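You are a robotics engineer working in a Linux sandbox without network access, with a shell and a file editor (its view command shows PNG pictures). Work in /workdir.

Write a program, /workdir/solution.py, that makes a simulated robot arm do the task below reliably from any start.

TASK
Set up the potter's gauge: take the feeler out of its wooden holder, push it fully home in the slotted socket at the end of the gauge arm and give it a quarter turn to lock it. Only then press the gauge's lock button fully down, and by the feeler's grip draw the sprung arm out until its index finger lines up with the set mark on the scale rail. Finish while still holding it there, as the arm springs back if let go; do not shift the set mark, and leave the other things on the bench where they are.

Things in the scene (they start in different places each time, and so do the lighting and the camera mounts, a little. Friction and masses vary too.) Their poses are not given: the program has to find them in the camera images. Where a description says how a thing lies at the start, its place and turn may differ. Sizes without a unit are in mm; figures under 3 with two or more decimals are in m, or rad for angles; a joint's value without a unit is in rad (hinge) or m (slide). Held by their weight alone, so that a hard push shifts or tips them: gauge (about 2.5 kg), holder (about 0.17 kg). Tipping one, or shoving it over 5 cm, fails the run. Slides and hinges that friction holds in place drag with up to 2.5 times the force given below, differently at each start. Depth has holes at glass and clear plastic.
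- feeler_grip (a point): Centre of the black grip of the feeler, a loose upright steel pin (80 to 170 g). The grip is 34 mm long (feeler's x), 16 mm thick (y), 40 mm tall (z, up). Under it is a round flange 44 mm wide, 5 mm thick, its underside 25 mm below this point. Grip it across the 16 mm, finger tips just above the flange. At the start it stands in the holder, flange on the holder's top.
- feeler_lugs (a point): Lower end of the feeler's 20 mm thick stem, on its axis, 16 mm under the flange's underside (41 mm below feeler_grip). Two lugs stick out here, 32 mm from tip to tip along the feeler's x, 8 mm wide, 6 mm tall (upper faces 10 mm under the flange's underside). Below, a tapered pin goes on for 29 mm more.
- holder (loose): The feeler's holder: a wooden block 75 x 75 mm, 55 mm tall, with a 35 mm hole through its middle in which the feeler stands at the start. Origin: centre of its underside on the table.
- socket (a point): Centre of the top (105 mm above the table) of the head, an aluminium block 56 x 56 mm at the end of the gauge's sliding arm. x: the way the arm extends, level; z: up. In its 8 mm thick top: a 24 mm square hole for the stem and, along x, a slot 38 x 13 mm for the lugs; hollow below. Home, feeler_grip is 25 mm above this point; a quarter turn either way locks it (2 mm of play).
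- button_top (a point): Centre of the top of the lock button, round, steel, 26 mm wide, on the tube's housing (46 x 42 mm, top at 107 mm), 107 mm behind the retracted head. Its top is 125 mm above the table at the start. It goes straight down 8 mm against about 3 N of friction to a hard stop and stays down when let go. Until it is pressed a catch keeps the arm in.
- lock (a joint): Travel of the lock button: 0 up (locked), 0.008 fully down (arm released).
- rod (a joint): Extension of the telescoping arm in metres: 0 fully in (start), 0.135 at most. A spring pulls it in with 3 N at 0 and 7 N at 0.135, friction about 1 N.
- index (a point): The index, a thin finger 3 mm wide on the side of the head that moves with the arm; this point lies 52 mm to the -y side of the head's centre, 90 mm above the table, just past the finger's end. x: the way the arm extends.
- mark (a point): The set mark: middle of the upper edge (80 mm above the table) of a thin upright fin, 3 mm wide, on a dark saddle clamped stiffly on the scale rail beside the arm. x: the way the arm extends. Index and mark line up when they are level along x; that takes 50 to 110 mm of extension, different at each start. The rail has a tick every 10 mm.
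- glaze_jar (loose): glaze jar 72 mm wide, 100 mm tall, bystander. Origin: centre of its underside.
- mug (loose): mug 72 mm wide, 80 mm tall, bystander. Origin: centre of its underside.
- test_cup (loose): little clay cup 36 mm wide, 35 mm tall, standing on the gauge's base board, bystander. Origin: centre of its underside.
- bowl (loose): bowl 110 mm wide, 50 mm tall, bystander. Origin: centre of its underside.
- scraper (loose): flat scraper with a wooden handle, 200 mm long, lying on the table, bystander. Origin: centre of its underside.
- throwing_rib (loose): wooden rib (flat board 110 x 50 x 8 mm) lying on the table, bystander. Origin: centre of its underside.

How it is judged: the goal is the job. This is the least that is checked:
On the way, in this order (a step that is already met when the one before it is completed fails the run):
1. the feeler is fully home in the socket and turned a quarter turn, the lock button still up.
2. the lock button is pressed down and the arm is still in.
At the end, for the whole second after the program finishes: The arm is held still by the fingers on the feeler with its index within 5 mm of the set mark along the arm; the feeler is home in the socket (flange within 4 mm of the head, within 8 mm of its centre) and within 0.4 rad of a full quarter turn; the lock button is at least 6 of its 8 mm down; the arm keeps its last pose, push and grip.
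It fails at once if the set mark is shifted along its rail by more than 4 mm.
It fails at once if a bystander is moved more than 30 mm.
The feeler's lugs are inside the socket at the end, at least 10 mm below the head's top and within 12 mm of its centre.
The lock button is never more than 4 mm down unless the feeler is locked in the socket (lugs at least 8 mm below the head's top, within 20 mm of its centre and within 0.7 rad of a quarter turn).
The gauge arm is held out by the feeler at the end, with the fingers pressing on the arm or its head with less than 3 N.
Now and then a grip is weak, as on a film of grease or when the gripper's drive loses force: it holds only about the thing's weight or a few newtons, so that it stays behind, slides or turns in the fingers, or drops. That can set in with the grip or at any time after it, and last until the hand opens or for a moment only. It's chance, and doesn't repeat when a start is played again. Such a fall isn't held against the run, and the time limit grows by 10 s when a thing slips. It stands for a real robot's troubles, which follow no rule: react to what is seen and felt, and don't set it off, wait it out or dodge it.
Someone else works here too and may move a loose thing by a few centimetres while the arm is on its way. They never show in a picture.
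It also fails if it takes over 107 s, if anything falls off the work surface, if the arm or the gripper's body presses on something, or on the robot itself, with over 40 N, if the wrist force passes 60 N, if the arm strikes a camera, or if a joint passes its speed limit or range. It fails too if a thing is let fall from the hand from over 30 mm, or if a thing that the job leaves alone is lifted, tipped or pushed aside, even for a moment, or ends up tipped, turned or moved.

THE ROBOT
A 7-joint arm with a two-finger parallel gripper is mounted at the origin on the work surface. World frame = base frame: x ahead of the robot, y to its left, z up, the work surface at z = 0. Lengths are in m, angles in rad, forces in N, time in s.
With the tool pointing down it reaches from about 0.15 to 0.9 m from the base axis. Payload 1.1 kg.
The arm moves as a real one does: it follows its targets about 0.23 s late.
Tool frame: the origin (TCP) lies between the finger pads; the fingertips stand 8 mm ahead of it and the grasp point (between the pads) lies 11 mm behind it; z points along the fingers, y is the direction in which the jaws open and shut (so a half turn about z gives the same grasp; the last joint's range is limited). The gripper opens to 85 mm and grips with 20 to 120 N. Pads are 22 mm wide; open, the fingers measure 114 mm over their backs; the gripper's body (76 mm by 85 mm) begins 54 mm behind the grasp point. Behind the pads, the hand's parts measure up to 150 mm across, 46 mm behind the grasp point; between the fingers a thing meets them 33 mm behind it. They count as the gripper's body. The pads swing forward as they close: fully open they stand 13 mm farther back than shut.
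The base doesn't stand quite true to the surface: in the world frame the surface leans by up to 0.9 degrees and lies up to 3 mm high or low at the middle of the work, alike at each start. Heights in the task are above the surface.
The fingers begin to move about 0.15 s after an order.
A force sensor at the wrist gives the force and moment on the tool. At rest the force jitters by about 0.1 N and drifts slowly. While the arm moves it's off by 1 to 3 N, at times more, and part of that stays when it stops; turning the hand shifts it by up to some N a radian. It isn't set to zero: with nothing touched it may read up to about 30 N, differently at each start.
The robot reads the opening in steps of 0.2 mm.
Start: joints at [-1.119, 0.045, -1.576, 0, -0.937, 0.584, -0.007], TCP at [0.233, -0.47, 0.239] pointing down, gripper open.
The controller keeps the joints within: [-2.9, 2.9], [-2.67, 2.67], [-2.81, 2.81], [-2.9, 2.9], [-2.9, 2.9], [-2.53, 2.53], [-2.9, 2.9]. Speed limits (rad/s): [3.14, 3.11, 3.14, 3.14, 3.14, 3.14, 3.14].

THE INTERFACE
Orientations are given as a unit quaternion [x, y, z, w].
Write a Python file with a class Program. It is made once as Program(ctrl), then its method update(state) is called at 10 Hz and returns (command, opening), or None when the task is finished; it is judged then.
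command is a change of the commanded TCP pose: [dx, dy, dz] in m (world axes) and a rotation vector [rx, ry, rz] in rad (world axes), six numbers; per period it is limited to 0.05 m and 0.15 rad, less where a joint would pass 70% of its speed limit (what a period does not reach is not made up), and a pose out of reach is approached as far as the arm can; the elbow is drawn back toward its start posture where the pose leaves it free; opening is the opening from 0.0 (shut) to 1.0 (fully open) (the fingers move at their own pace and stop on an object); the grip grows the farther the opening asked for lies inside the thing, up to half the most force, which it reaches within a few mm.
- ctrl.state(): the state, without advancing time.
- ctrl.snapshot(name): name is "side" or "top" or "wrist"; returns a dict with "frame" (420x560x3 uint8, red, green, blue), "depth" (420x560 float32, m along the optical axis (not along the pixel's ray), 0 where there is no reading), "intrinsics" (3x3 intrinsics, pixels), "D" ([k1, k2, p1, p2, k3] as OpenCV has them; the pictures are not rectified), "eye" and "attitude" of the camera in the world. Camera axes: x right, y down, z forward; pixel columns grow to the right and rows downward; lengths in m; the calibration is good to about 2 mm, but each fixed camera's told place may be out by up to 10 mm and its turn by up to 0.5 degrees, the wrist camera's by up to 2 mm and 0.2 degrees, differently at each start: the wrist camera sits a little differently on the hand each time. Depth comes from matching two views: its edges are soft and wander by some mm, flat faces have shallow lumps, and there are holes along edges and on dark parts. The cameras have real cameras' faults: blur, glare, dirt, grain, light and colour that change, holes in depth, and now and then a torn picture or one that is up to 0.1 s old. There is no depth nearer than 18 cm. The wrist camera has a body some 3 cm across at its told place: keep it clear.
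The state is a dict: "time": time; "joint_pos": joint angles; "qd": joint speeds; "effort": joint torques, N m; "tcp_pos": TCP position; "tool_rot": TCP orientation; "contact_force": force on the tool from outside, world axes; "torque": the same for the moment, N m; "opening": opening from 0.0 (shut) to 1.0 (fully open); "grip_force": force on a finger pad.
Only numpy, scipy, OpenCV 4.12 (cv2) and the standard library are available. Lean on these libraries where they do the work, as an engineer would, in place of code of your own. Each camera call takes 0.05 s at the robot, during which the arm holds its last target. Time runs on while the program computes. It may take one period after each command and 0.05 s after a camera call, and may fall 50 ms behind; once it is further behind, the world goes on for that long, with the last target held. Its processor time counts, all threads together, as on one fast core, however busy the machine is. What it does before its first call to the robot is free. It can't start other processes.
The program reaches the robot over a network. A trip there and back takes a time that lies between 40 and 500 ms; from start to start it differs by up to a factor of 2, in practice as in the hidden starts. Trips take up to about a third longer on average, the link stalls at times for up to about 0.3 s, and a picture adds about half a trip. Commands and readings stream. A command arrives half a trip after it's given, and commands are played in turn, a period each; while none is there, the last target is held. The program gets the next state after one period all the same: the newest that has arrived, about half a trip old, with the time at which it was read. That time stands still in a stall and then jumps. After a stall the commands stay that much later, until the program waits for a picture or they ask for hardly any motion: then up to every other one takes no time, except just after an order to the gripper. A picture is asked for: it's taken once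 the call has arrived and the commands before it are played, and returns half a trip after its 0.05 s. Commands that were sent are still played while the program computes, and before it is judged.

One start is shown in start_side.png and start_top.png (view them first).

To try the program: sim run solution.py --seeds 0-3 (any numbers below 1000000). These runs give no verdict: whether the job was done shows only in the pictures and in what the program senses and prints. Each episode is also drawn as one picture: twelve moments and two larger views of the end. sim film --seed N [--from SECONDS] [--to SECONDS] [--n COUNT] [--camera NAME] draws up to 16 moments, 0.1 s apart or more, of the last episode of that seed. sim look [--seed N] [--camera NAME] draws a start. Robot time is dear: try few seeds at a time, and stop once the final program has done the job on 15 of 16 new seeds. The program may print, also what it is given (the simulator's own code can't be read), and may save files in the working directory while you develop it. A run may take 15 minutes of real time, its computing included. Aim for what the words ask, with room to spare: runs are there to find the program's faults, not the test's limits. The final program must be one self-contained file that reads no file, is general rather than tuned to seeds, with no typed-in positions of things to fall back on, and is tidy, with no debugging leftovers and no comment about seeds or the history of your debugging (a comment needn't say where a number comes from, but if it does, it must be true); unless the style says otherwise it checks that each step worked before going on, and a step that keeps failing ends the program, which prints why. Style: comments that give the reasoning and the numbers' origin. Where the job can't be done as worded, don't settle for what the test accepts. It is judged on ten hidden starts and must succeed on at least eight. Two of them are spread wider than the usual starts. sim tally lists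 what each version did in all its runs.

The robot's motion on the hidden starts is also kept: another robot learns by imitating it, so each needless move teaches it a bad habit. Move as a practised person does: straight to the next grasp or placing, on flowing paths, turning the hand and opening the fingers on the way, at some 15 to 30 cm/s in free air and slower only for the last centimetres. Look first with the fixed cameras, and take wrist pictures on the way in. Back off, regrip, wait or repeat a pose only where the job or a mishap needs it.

View /workdir/start_side.png

View /workdir/start_top.png

```bash
cd /workdir; ls -la; sim --help; sim run --help; sim look --help; sim film --help; nproc; python3 -V; python3 -c "import matplotlib; print('mpl')"
```

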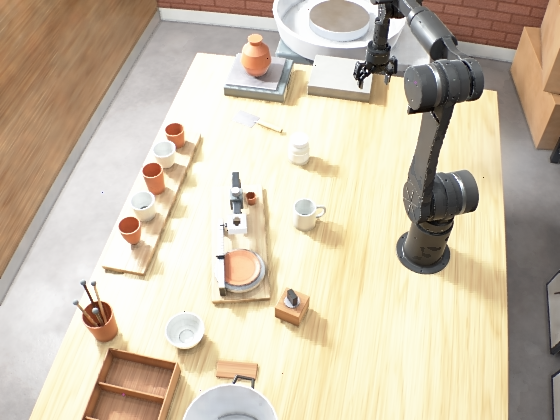

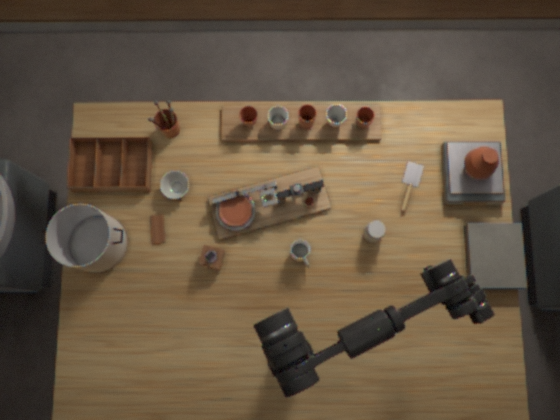

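```text
total 580
drwxr-xr-x  3 agent agent   4096 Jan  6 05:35 .
drwxr-xr-x 23 root  root    4096 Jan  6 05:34 ..
drwxr-xr-x  2 agent agent   4096 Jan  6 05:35 pics
-rw-r--r--  1 agent agent 292956 Jan  1  1970 start_side.png
-rw-r--r--  1 agent agent 283775 Jan  1  1970 start_top.png
usage: sim [-h] {run,look,film,tally} ...

positional arguments:
  {run,look,film,tally}

options:
  -h, --help            show this help message and exit
usage: sim run [-h] [--seeds SEEDS] [--film] program

positional arguments:
  program

options:
  -h, --help     show this help message and exit
  --seeds SEEDS
  --film
usage: sim look [-h] [--seed SEED] [--camera CAMERA]

options:
  -h, --help       show this help message and exit
  --seed SEED
  --camera CAMERA
usage: sim film [-h] [--seed SEED] [--from START] [--to STOP] [--n N]
                [--camera CAMERA]

options:
  -h, --help       show this help message and exit
  --seed SEED
  --from START
  --to STOP
  --n N
  --camera CAMERA
4
Python 3.13.15
Traceback (most recent call last):
  File "<string>", line 1, in <module>
    import matplotlib; print('mpl')
    ^^^^^^^^^^^^^^^^^
ModuleNotFoundError: No module named 'matplotlib'
```

```bash
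cd /workdir; mkdir -p d; cat > grab.py <<'E'
import numpy as np, pickle, time, os
class Program:
    def __init__(s, ctrl):
        s.c=ctrl
    def update(s, st):
        out={'st':st}
        for n in ('top','side','wrist'):
            out[n]=s.c.snapshot(n); print(n, s.c.state()['time'])
        k=len(os.listdir('d'))
        pickle.dump(out,open('d/s%03d_%d.pkl'%(k,os.getpid()),'wb'))
        print(st)
        for n in ('top','side','wrist'): print(n,{k:v for k,v in out[n].items() if k not in('frame','depth')})
        return None
E
time sim run grab.py --seeds 0-1; ls d pics; sim tally
```

```text
seed 0: ran (2.23 s)
  peaks (forces smoothed over 0.04 s; joint_speed as a share of its limit): {'wrist_N': 0.02, 'joint_speed': 0.0}
  printed:
    top 0.225
    side 0.5333
    wrist 0.8417
    {'time': 0.0, 'joint_pos': array([-1.11850711e+00,  4.51955823e-02, -1.57653409e+00,  7.48275570e-05,
           -9.36934613e-01,  5.84391594e-01, -7.49369177e-03]), 'qd': array([-0.00174205, -0.00067009, -0.00209436, -0.0001751 ,  0.00160128,
            0.00305442,  0.00038227]), 'effort': array([ 1.25741227e-01, -2.92750312e+01,  2.14132052e+01, -6.60618667e-01,
            1.54249914e+00, -9.67372593e-04,  2.01296804e-02]), 'tcp_pos': array([ 0.23280145, -0.47009325,  0.2385902 ]), 'tool_rot': array([ 8.49632105e-01, -5.27375341e-01, -5.98749436e-04, -4.22079529e-04]), 'contact_force': array([  8.94818043,  17.58814888, -29.4850106 ]), 'torque': array([ 0.53920397, -0.03106127,  0.14148554]), 'grip_force': 0.0, 'opening': 1.0011475409836064}
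    top {'intrinsics': array([[532.46666667,   0.        , 284.98333333],
           [  0.        , 532.46666667, 223.5       ],
           [  0.        ,   0.        ,   1.        ]]), 'D': array([-0.0007,  0.    ,  0.    ,  0.    ,  0.    ]), 'eye': array([0.1454903 , 0.00725996, 1.97745151]), 'attitude': array([ 0.7071363 , -0.70147737,  0.06249524, -0.06310382])}
    side {'intrinsics': array([[592.025 ,   0.    , 273.8125],
           [  0.    , 592.025 , 215.275 ],
           [  0.    ,   0.    ,   1.    ]]), 'D': array([-0.1741,  0.    ,  0.    ,  0.    ,  0.    ]), 'eye': array([0.2209374 , 1.12184228, 1.51213406]), 'attitude': array([-0.11489634,  0.93637037, -0.32970294,  0.03612936])}
    wrist {'intrinsics': array([[236.915,   0.   , 275.825],
           [  0.   , 253.225, 206.875],
           [  0.   ,   0.   ,   1.   ]]), 'D': array([0., 0., 0., 0., 0.]), 'eye': array([ 0.26639488, -0.5382102 ,  0.37222816]), 'attitude': array([-0.22571849,  0.96249598,  0.14670196, -0.03363309])}
seed 1: ran (2.6 s)
  peaks (forces smoothed over 0.04 s; joint_speed as a share of its limit): {'wrist_N': 0.02, 'joint_speed': 0.0}
  printed:
    top 0.3083
    side 0.7417
    wrist 1.175
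    {'time': 0.0, 'joint_pos': array([-1.11850293e+00,  4.51994207e-02, -1.57653993e+00,  7.06584986e-05,
           -9.36933429e-01,  5.84402673e-01, -7.50197037e-03]), 'qd': array([-1.47930415e-03, -2.79746735e-06,  1.33370714e-03,  1.37931094e-03,
            1.82682074e-03,  1.69054573e-03,  8.97040083e-04]), 'effort': array([ 1.28671226e-01, -2.92532293e+01,  2.14236862e+01, -6.34665851e-01,
            1.56192007e+00,  7.40611427e-03,  1.97883201e-02]), 'tcp_pos': array([ 0.23279951, -0.47008808,  0.23858535]), 'tool_rot': array([ 8.49635441e-01, -5.27369952e-01, -6.08136501e-04, -4.25543973e-04]), 'contact_force': array([  2.72684369, -16.48941193,  -7.59561115]), 'torque': array([ 4.59210818e-02, -6.50200674e-03, -9.79496575e-05]), 'grip_force': 0.0, 'opening': 1.0011475409836064}
    top {'intrinsics': array([[532.46666667,   0.        , 284.98333333],
           [  0.        , 532.46666667, 223.5       ],
           [  0.        ,   0.        ,   1.        ]]), 'D': array([-0.0007,  0.    ,  0.    ,  0.    ,  0.    ]), 'eye': array([0.13972089, 0.02947769, 1.95624509]), 'attitude': array([ 0.70955304, -0.6987163 ,  0.06795418, -0.06092819])}
    side {'intrinsics': array([[592.025 ,   0.    , 273.8125],
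           [  0.    , 592.025 , 215.275 ],
           [  0.    ,   0.    ,   1.    ]]), 'D': array([-0.1741,  0.    ,  0.    ,  0.    ,  0.    ]), 'eye': array([0.23749491, 1.11886694, 1.50829096]), 'attitude': array([-0.10248526,  0.9371863 , -0.3319193 ,  0.03175201])}
    wrist {'intrinsics': array([[236.915,   0.   , 275.825],
           [  0.   , 253.225, 206.875],
           [  0.   ,   0.   ,   1.   ]]), 'D': array([0., 0., 0., 0., 0.]), 'eye': array([ 0.26639638, -0.53820953,  0.37222679]), 'attitude': array([-0.22571854,  0.96249597,  0.14670197, -0.03363316])}
2 run
d:
s000_865.pkl
s001_866.pkl

pics:
version 1, grab.py: 2 runs, on seeds 0-1; peak wrist force 0 N, highest fall 0 mm, largest shift of a thing to be left alone 0 mm
The program as it stands hasn't run.

real	0m9.789s
user	0m0.041s
sys	0m0.004s
```

```bash
cd /workdir; cat > grab.py <<'E'
import numpy as np, pickle, time, os
class Program:
    def __init__(s, ctrl):
        s.c=ctrl
    def update(s, st):
        out={'st':st}
        for n in ('top','side','wrist'):
            out[n]=s.c.snapshot(n)
        nm='d/s_%08d.pkl'%(abs(out['top']['eye'][0])*1e8)
        pickle.dump(out,open(nm,'wb'))
        print(nm, s.c.state()['time'])
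        return None
E
rm d/*; sim run grab.py --seeds 0-15 | grep -E "^seed|d/s" | paste - - | tee map.txt; awk '{gsub(":","",$2); print "mv",$6,"d/s"$2".pkl"}' map.txt | sh; ls d pics; sim look --seed 0 --camera wrist; python3 -c "import cv2,scipy;print(cv2.__version__,scipy.__version__)"
```

```text
seed 0: ran (2.23 s)	    d/s_14549030.pkl 0.8417
seed 1: ran (2.6 s)	    d/s_13972088.pkl 1.175
seed 2: ran (2.53 s)	    d/s_14109507.pkl 1.1083
seed 3: ran (2.35 s)	    d/s_16980818.pkl 0.95
seed 4: ran (2.36 s)	    d/s_15741856.pkl 0.9583
seed 5: ran (2.63 s)	    d/s_14590132.pkl 1.2083
seed 6: ran (2.44 s)	    d/s_13568296.pkl 1.0333
seed 7: ran (2.23 s)	    d/s_12365953.pkl 0.85
seed 8: ran (2.68 s)	    d/s_14200336.pkl 1.25
seed 9: ran (2.19 s)	    d/s_15922969.pkl 0.8083
seed 10: ran (2.37 s)	    d/s_13863426.pkl 0.9667
seed 11: ran (2.14 s)	    d/s_15127486.pkl 0.7667
seed 12: ran (2.3 s)	    d/s_14805349.pkl 0.9083
seed 13: ran (2.18 s)	    d/s_16609519.pkl 0.8
seed 14: ran (2.18 s)	    d/s_17052536.pkl 0.8083
seed 15: ran (2.67 s)	    d/s_17393662.pkl 1.2333
d:
s0.pkl
s1.pkl
s10.pkl
s11.pkl
s12.pkl
s13.pkl
s14.pkl
s15.pkl
s2.pkl
s3.pkl
s4.pkl
s5.pkl
s6.pkl
s7.pkl
s8.pkl
s9.pkl

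pics:
picture: /workdir/pics/look_1.png
4.12.0 1.16.1
```

```bash
cd /workdir; cat > v1.py <<'E'
import pickle,cv2,numpy as np
for cam,(x0,x1,y0,y1) in (('top',(130,430,120,320)),('side',(130,400,130,370))):
    ims=[]
    for s in range(16):
        d=pickle.load(open(f'd/s{s}.pkl','rb'))
        im=d[cam]['frame'][y0:y1,x0:x1,::-1]
        im=cv2.resize(im,None,fx=1.6,fy=1.6,interpolation=cv2.INTER_CUBIC)
        cv2.putText(im,str(s),(5,20),0,.7,(0,0,255),2)
        ims.append(im)
    cv2.imwrite(f'pics/{cam}.png',np.vstack([np.hstack(ims[i*4:i*4+4]) for i in range(4)]))
E
python3 v1.py
```

View /workdir/pics/top.png

View /workdir/pics/side.png

View /workdir/pics/look_1.png

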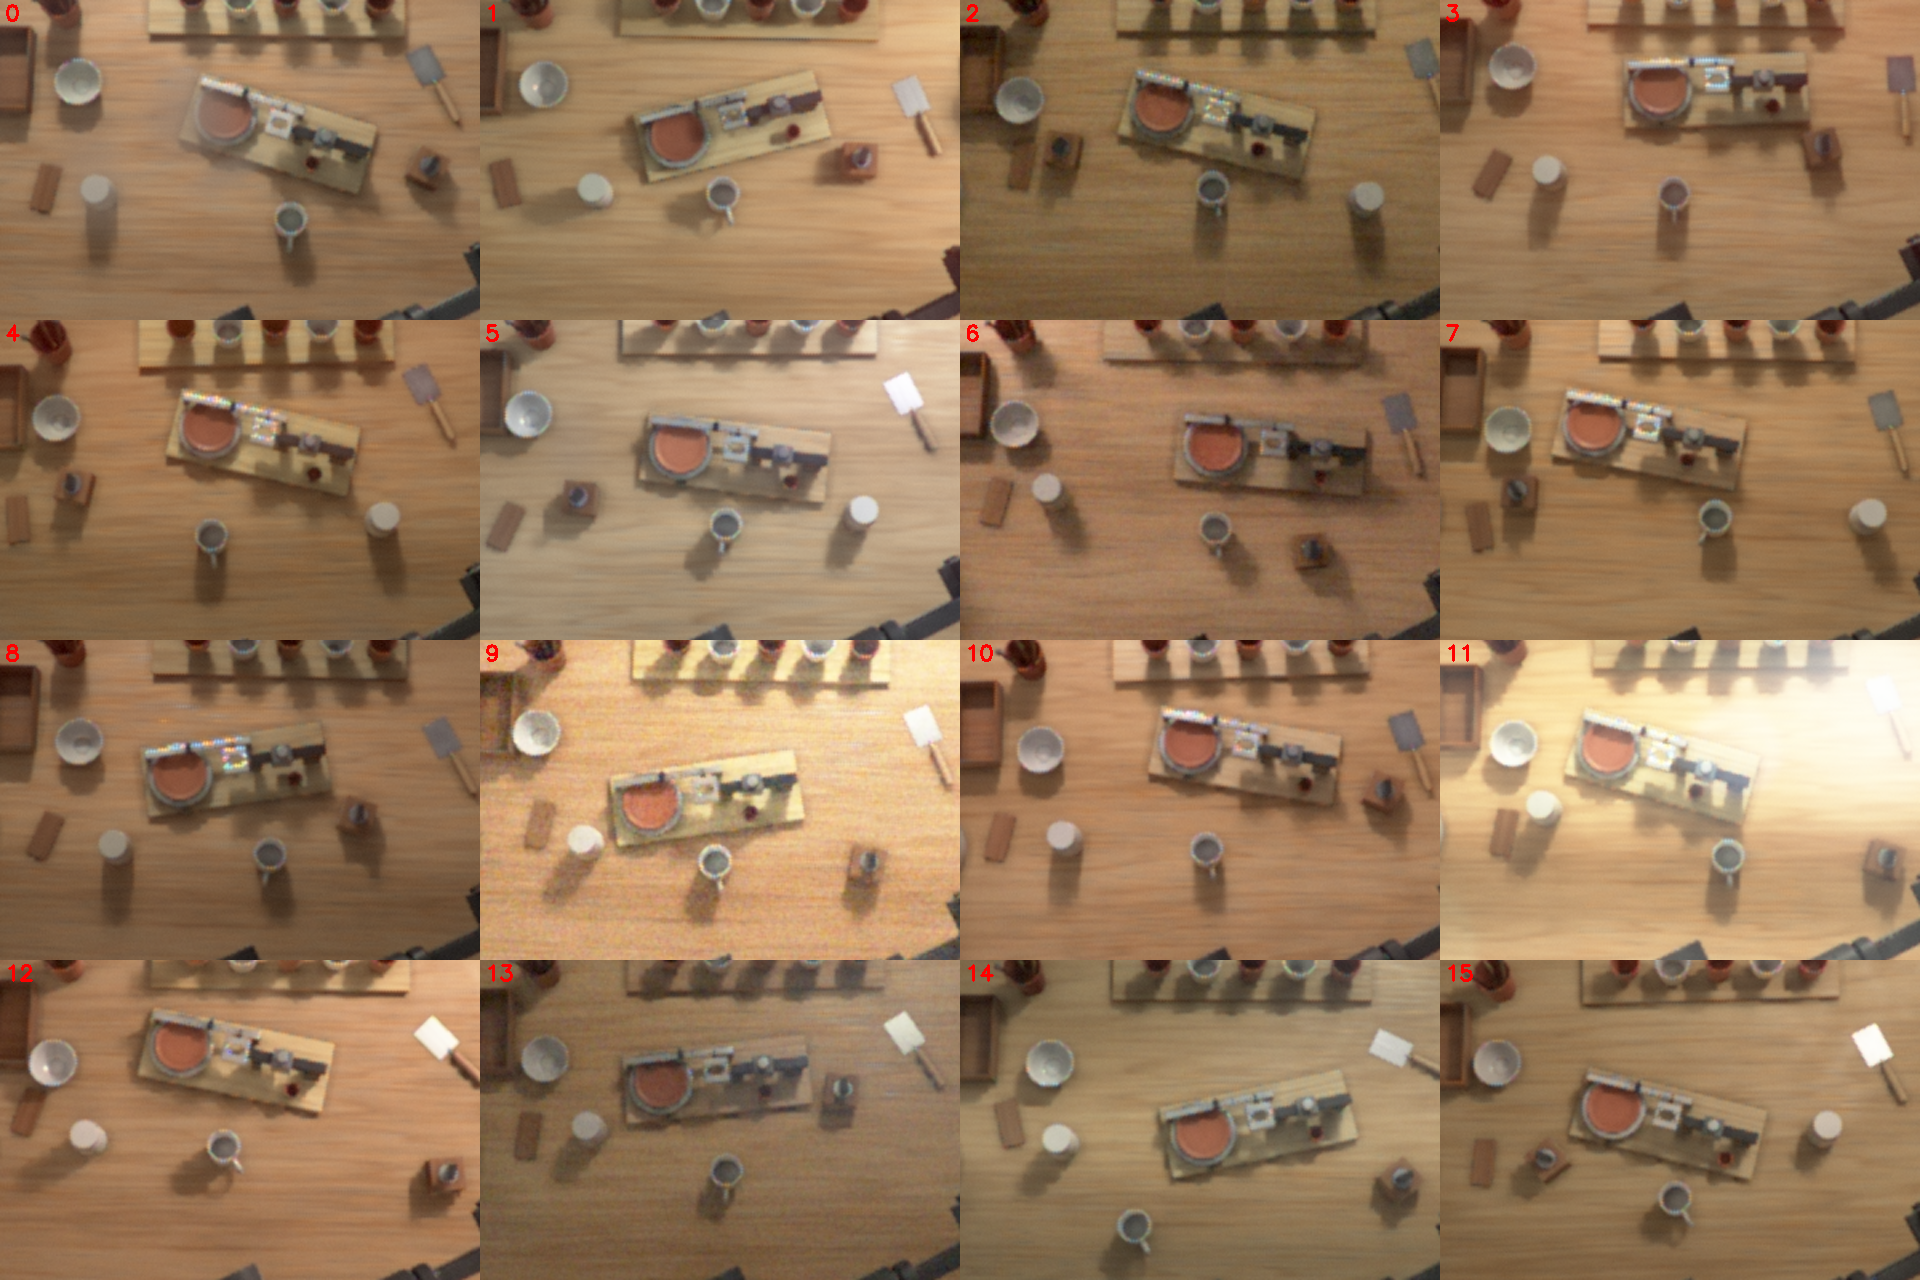

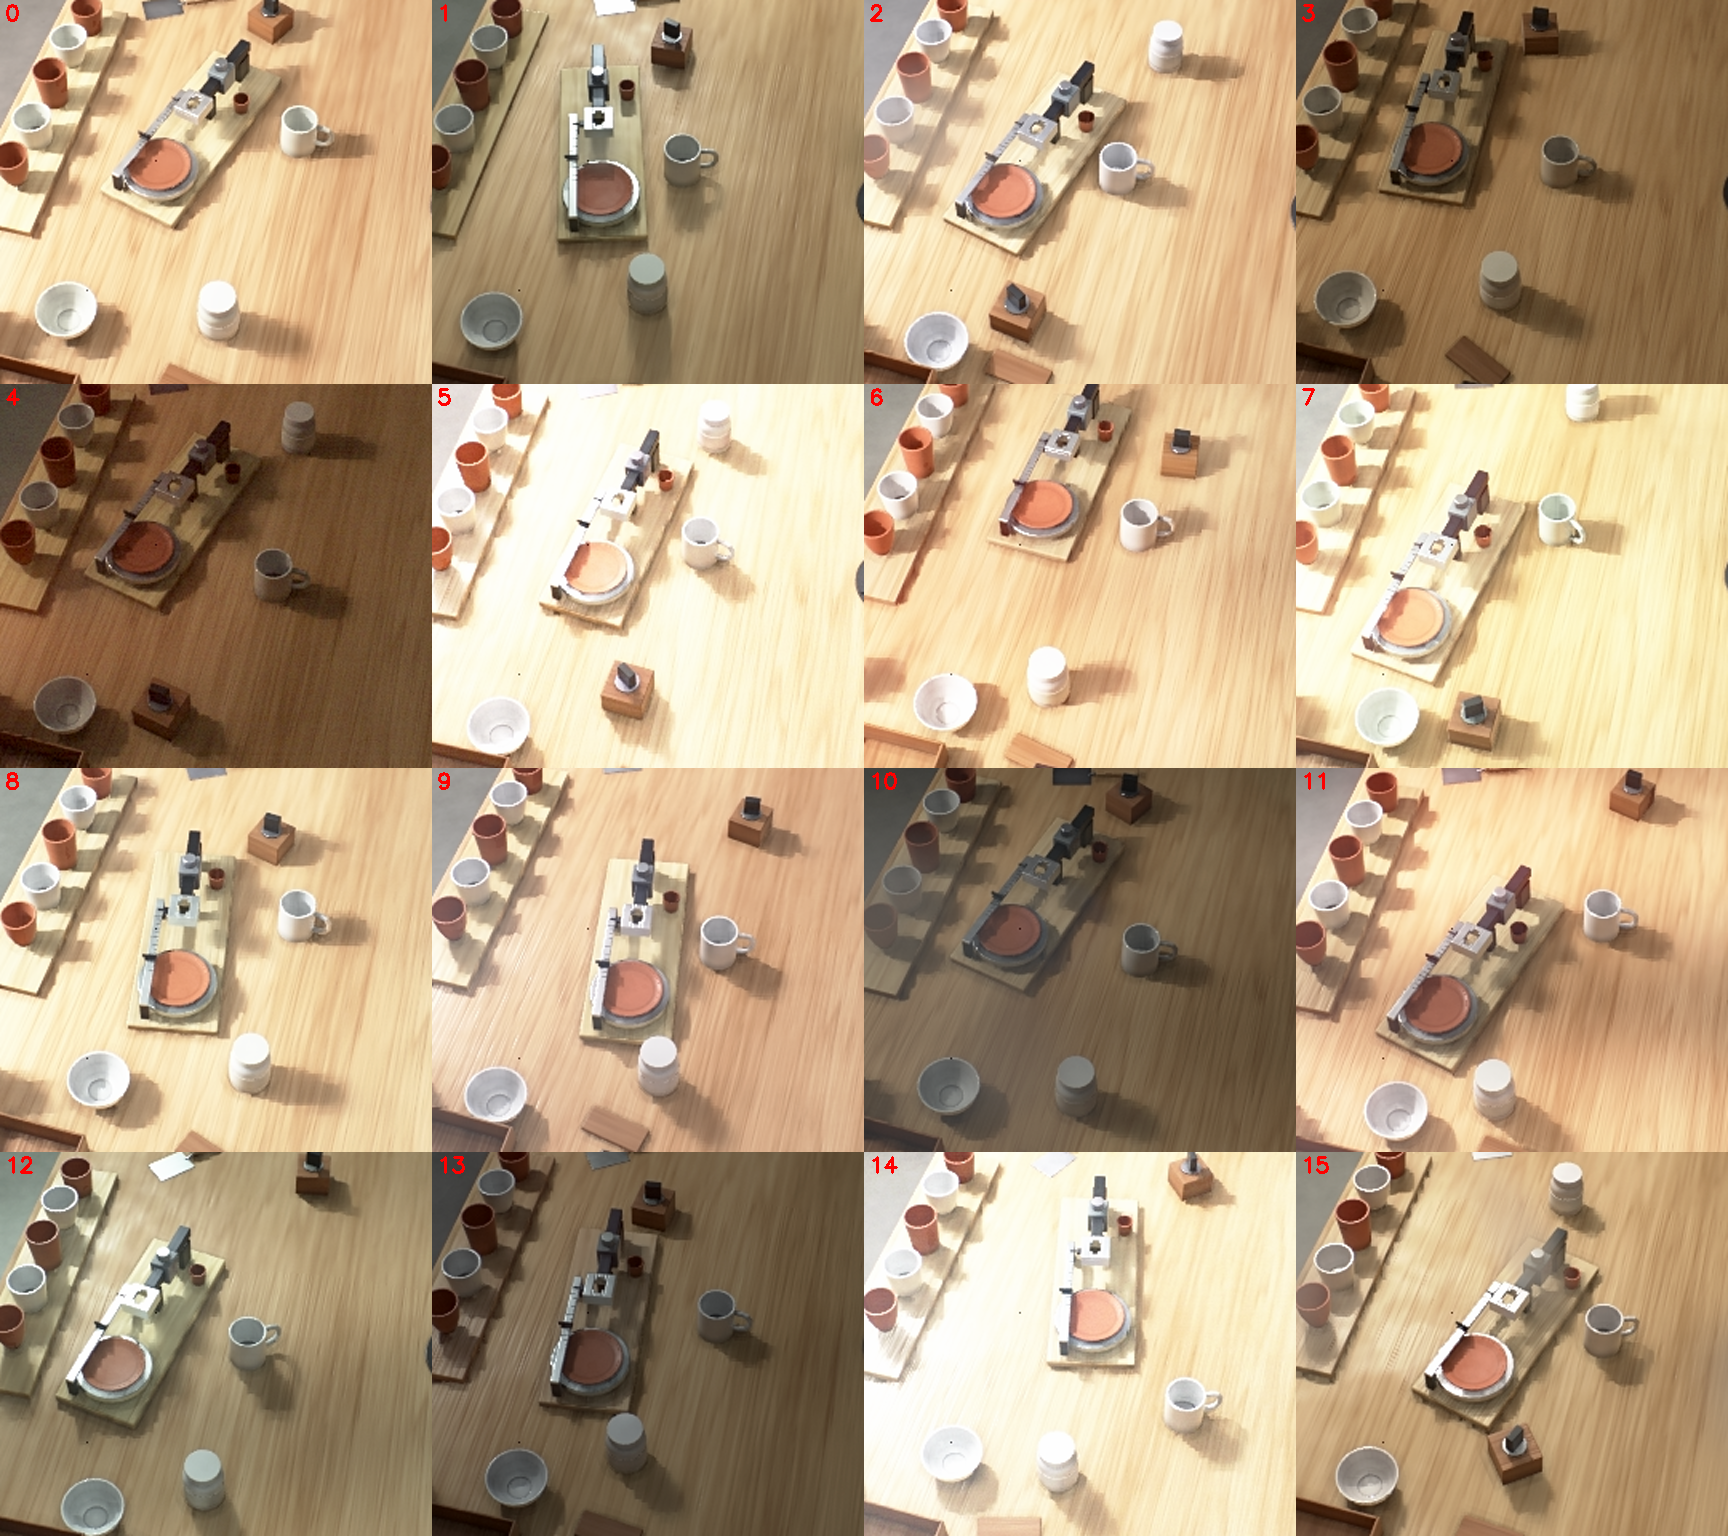

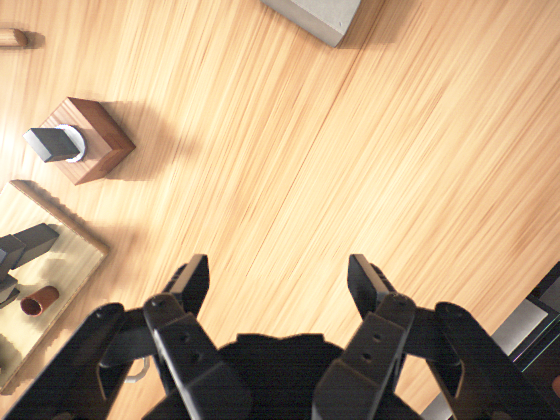

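```bash
cd /workdir; cat > lib.py <<'E'
import pickle,cv2,numpy as np
from scipy.spatial.transform import Rotation as Rot
def cloud(s):
    h,w=s['depth'].shape
    u,v=np.meshgrid(np.arange(w),np.arange(h))
    n=cv2.undistortPoints(np.stack([u,v],-1).reshape(-1,1,2).astype(np.float32),s['intrinsics'],s['D']).reshape(h,w,2)
    P=np.dstack([n,np.ones((h,w))])*s['depth'][...,None]
    return P@Rot.from_quat(s['attitude']).as_matrix().T+s['eye']
def col(z,lo=-.01,hi=.14,bad=None):
    im=cv2.applyColorMap(np.clip((np.nan_to_num(z)-lo)/(hi-lo)*255,0,255).astype(np.uint8),cv2.COLORMAP_TURBO)
    if bad is not None: im[bad]=0
    return im
E
cat > v2.py <<'E'
from lib import *
ims=[]
for s in (0,4,9,14):
    d=pickle.load(open(f'd/s{s}.pkl','rb'))
    r=[]
    for cam in ('top','side','wrist'):
        P=cloud(d[cam]); r.append(col(P[...,2],bad=d[cam]['depth']==0))
    ims.append(np.hstack(r))
    R=Rot.from_quat(d['st']['tool_rot']); print(R.inv().apply(d['wrist']['eye']-d['st']['tcp_pos']),(R.inv()*Rot.from_quat(d['wrist']['attitude'])).as_matrix().round(3), R.as_matrix().round(3))
cv2.imwrite('pics/a.png',np.vstack(ims))
E
python3 v2.py
```

View /workdir/pics/a.png

```text
[ 7.57545896e-02  1.10682243e-04 -1.33748914e-01] [[ 0.001 -0.955 -0.296]
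 [ 1.     0.001 -0.001]
 [ 0.001 -0.296  0.955]] [[ 0.444 -0.896 -0.001]
 [-0.896 -0.444  0.001]
 [-0.001 -0.    -1.   ]]
[ 7.57558164e-02  1.13787103e-04 -1.33752734e-01] [[ 0.001 -0.955 -0.296]
 [ 1.     0.001 -0.001]
 [ 0.001 -0.296  0.955]] [[ 0.444 -0.896 -0.001]
 [-0.896 -0.444  0.001]
 [-0.001 -0.    -1.   ]]
[ 7.57558483e-02  1.15360983e-04 -1.33745342e-01] [[ 0.001 -0.955 -0.296]
 [ 1.     0.001 -0.001]
 [ 0.001 -0.296  0.955]] [[ 0.444 -0.896 -0.001]
 [-0.896 -0.444  0.001]
 [-0.001 -0.    -1.   ]]
[ 7.57563518e-02  1.08712228e-04 -1.33758222e-01] [[ 0.001 -0.955 -0.296]
 [ 1.     0.001 -0.001]
 [ 0.001 -0.296  0.955]] [[ 0.444 -0.896 -0.001]
 [-0.896 -0.444  0.001]
 [-0.001 -0.    -1.   ]]
```

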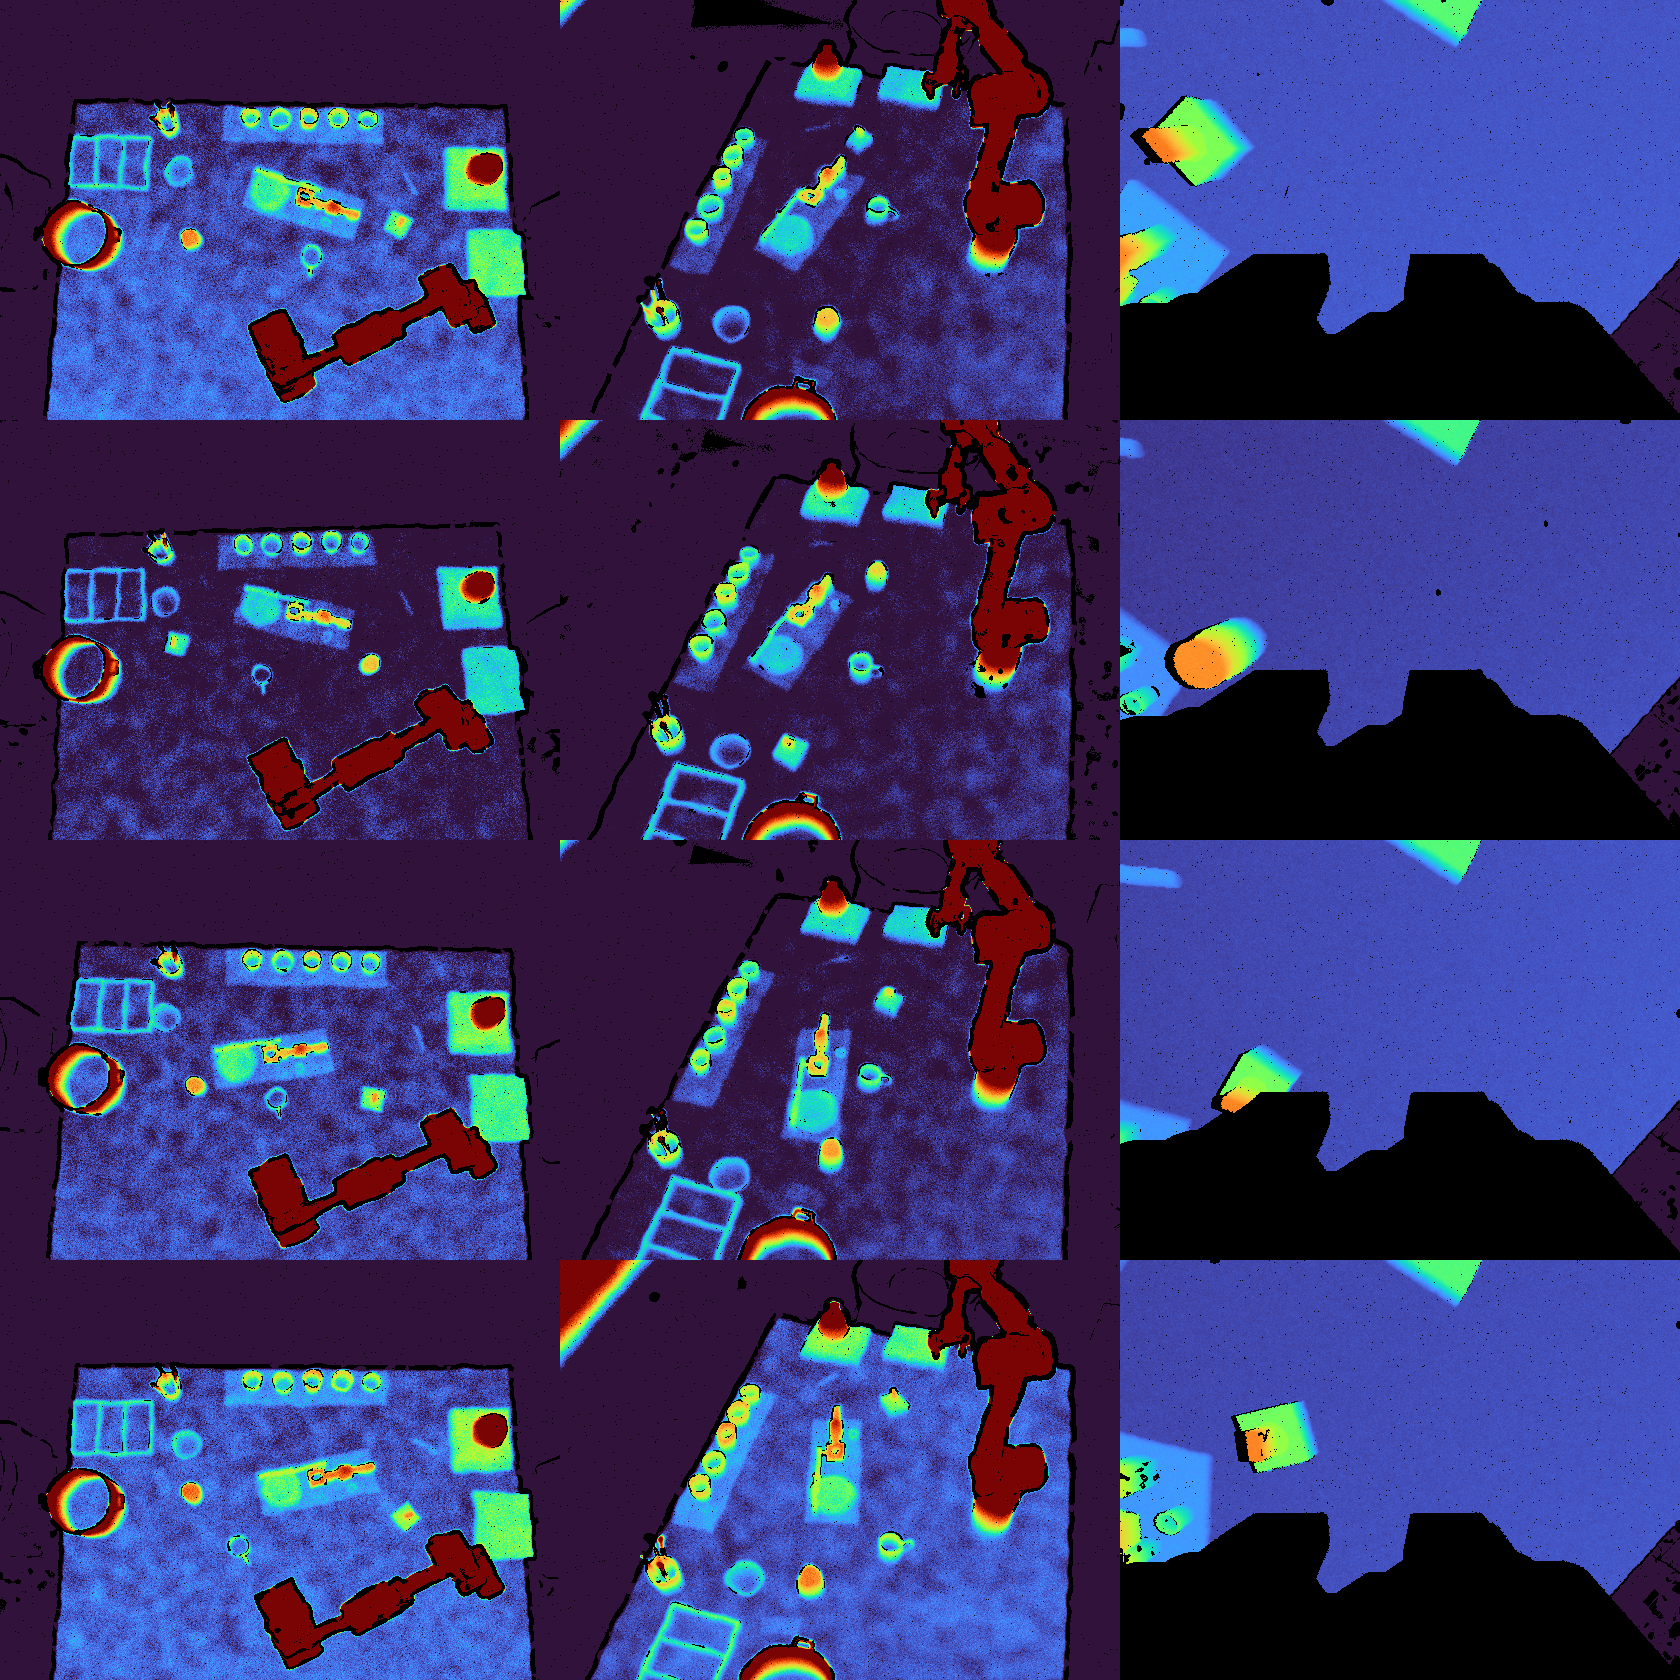

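```bash
cd /workdir; cat >> lib.py <<'E'
def plane(P):
    A=np.c_[P[:,:2],np.ones(len(P))]; c=np.array([0,0,np.median(P[:,2])])
    for t in (.02,.012,.008,.006,.006):
        m=abs(P[:,2]-A@c)<t; c=np.linalg.lstsq(A[m],P[m,2],rcond=None)[0]
    return c
X0,Y0,CELL=0.1,-0.6,0.004
def hmap(s):
    P=cloud(s)[s['depth']>0]
    P=P[(P[:,0]>.1)&(P[:,0]<.9)&(abs(P[:,1])<.6)&(P[:,2]>-.05)&(P[:,2]<.2)]
    c=plane(P[::7]); h=P[:,2]-P[:,:2]@c[:2]-c[2]
    i=((P[:,0]-X0)/CELL).astype(int); j=((P[:,1]-Y0)/CELL).astype(int)
    H=np.full((200,300),-1.,np.float32); np.maximum.at(H,(i,j),h)
    return H,c
E
cat > v3.py <<'E'
from lib import *
ims=[]
for s in (0,4,9):
    d=pickle.load(open(f'd/s{s}.pkl','rb'))
    r=[]
    for cam in ('top','side'):
        H,c=hmap(d[cam]);print(c); r.append(cv2.resize(col(H,bad=H<-.5),None,fx=3,fy=3,interpolation=0))
    ims.append(np.hstack(r))
cv2.imwrite('pics/a.png',np.vstack(ims))
E
python3 v3.py
```

View /workdir/pics/a.png

```text
[-0.01130823  0.00189376  0.00815418]
[-0.01409569  0.00390158 -0.0053466 ]
[-0.00745392  0.00405966 -0.0093245 ]
[-0.00871329  0.00459029 -0.00932505]
[-0.00680877  0.0011046   0.0020666 ]
[-0.00948834  0.00683912 -0.00588291]
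```

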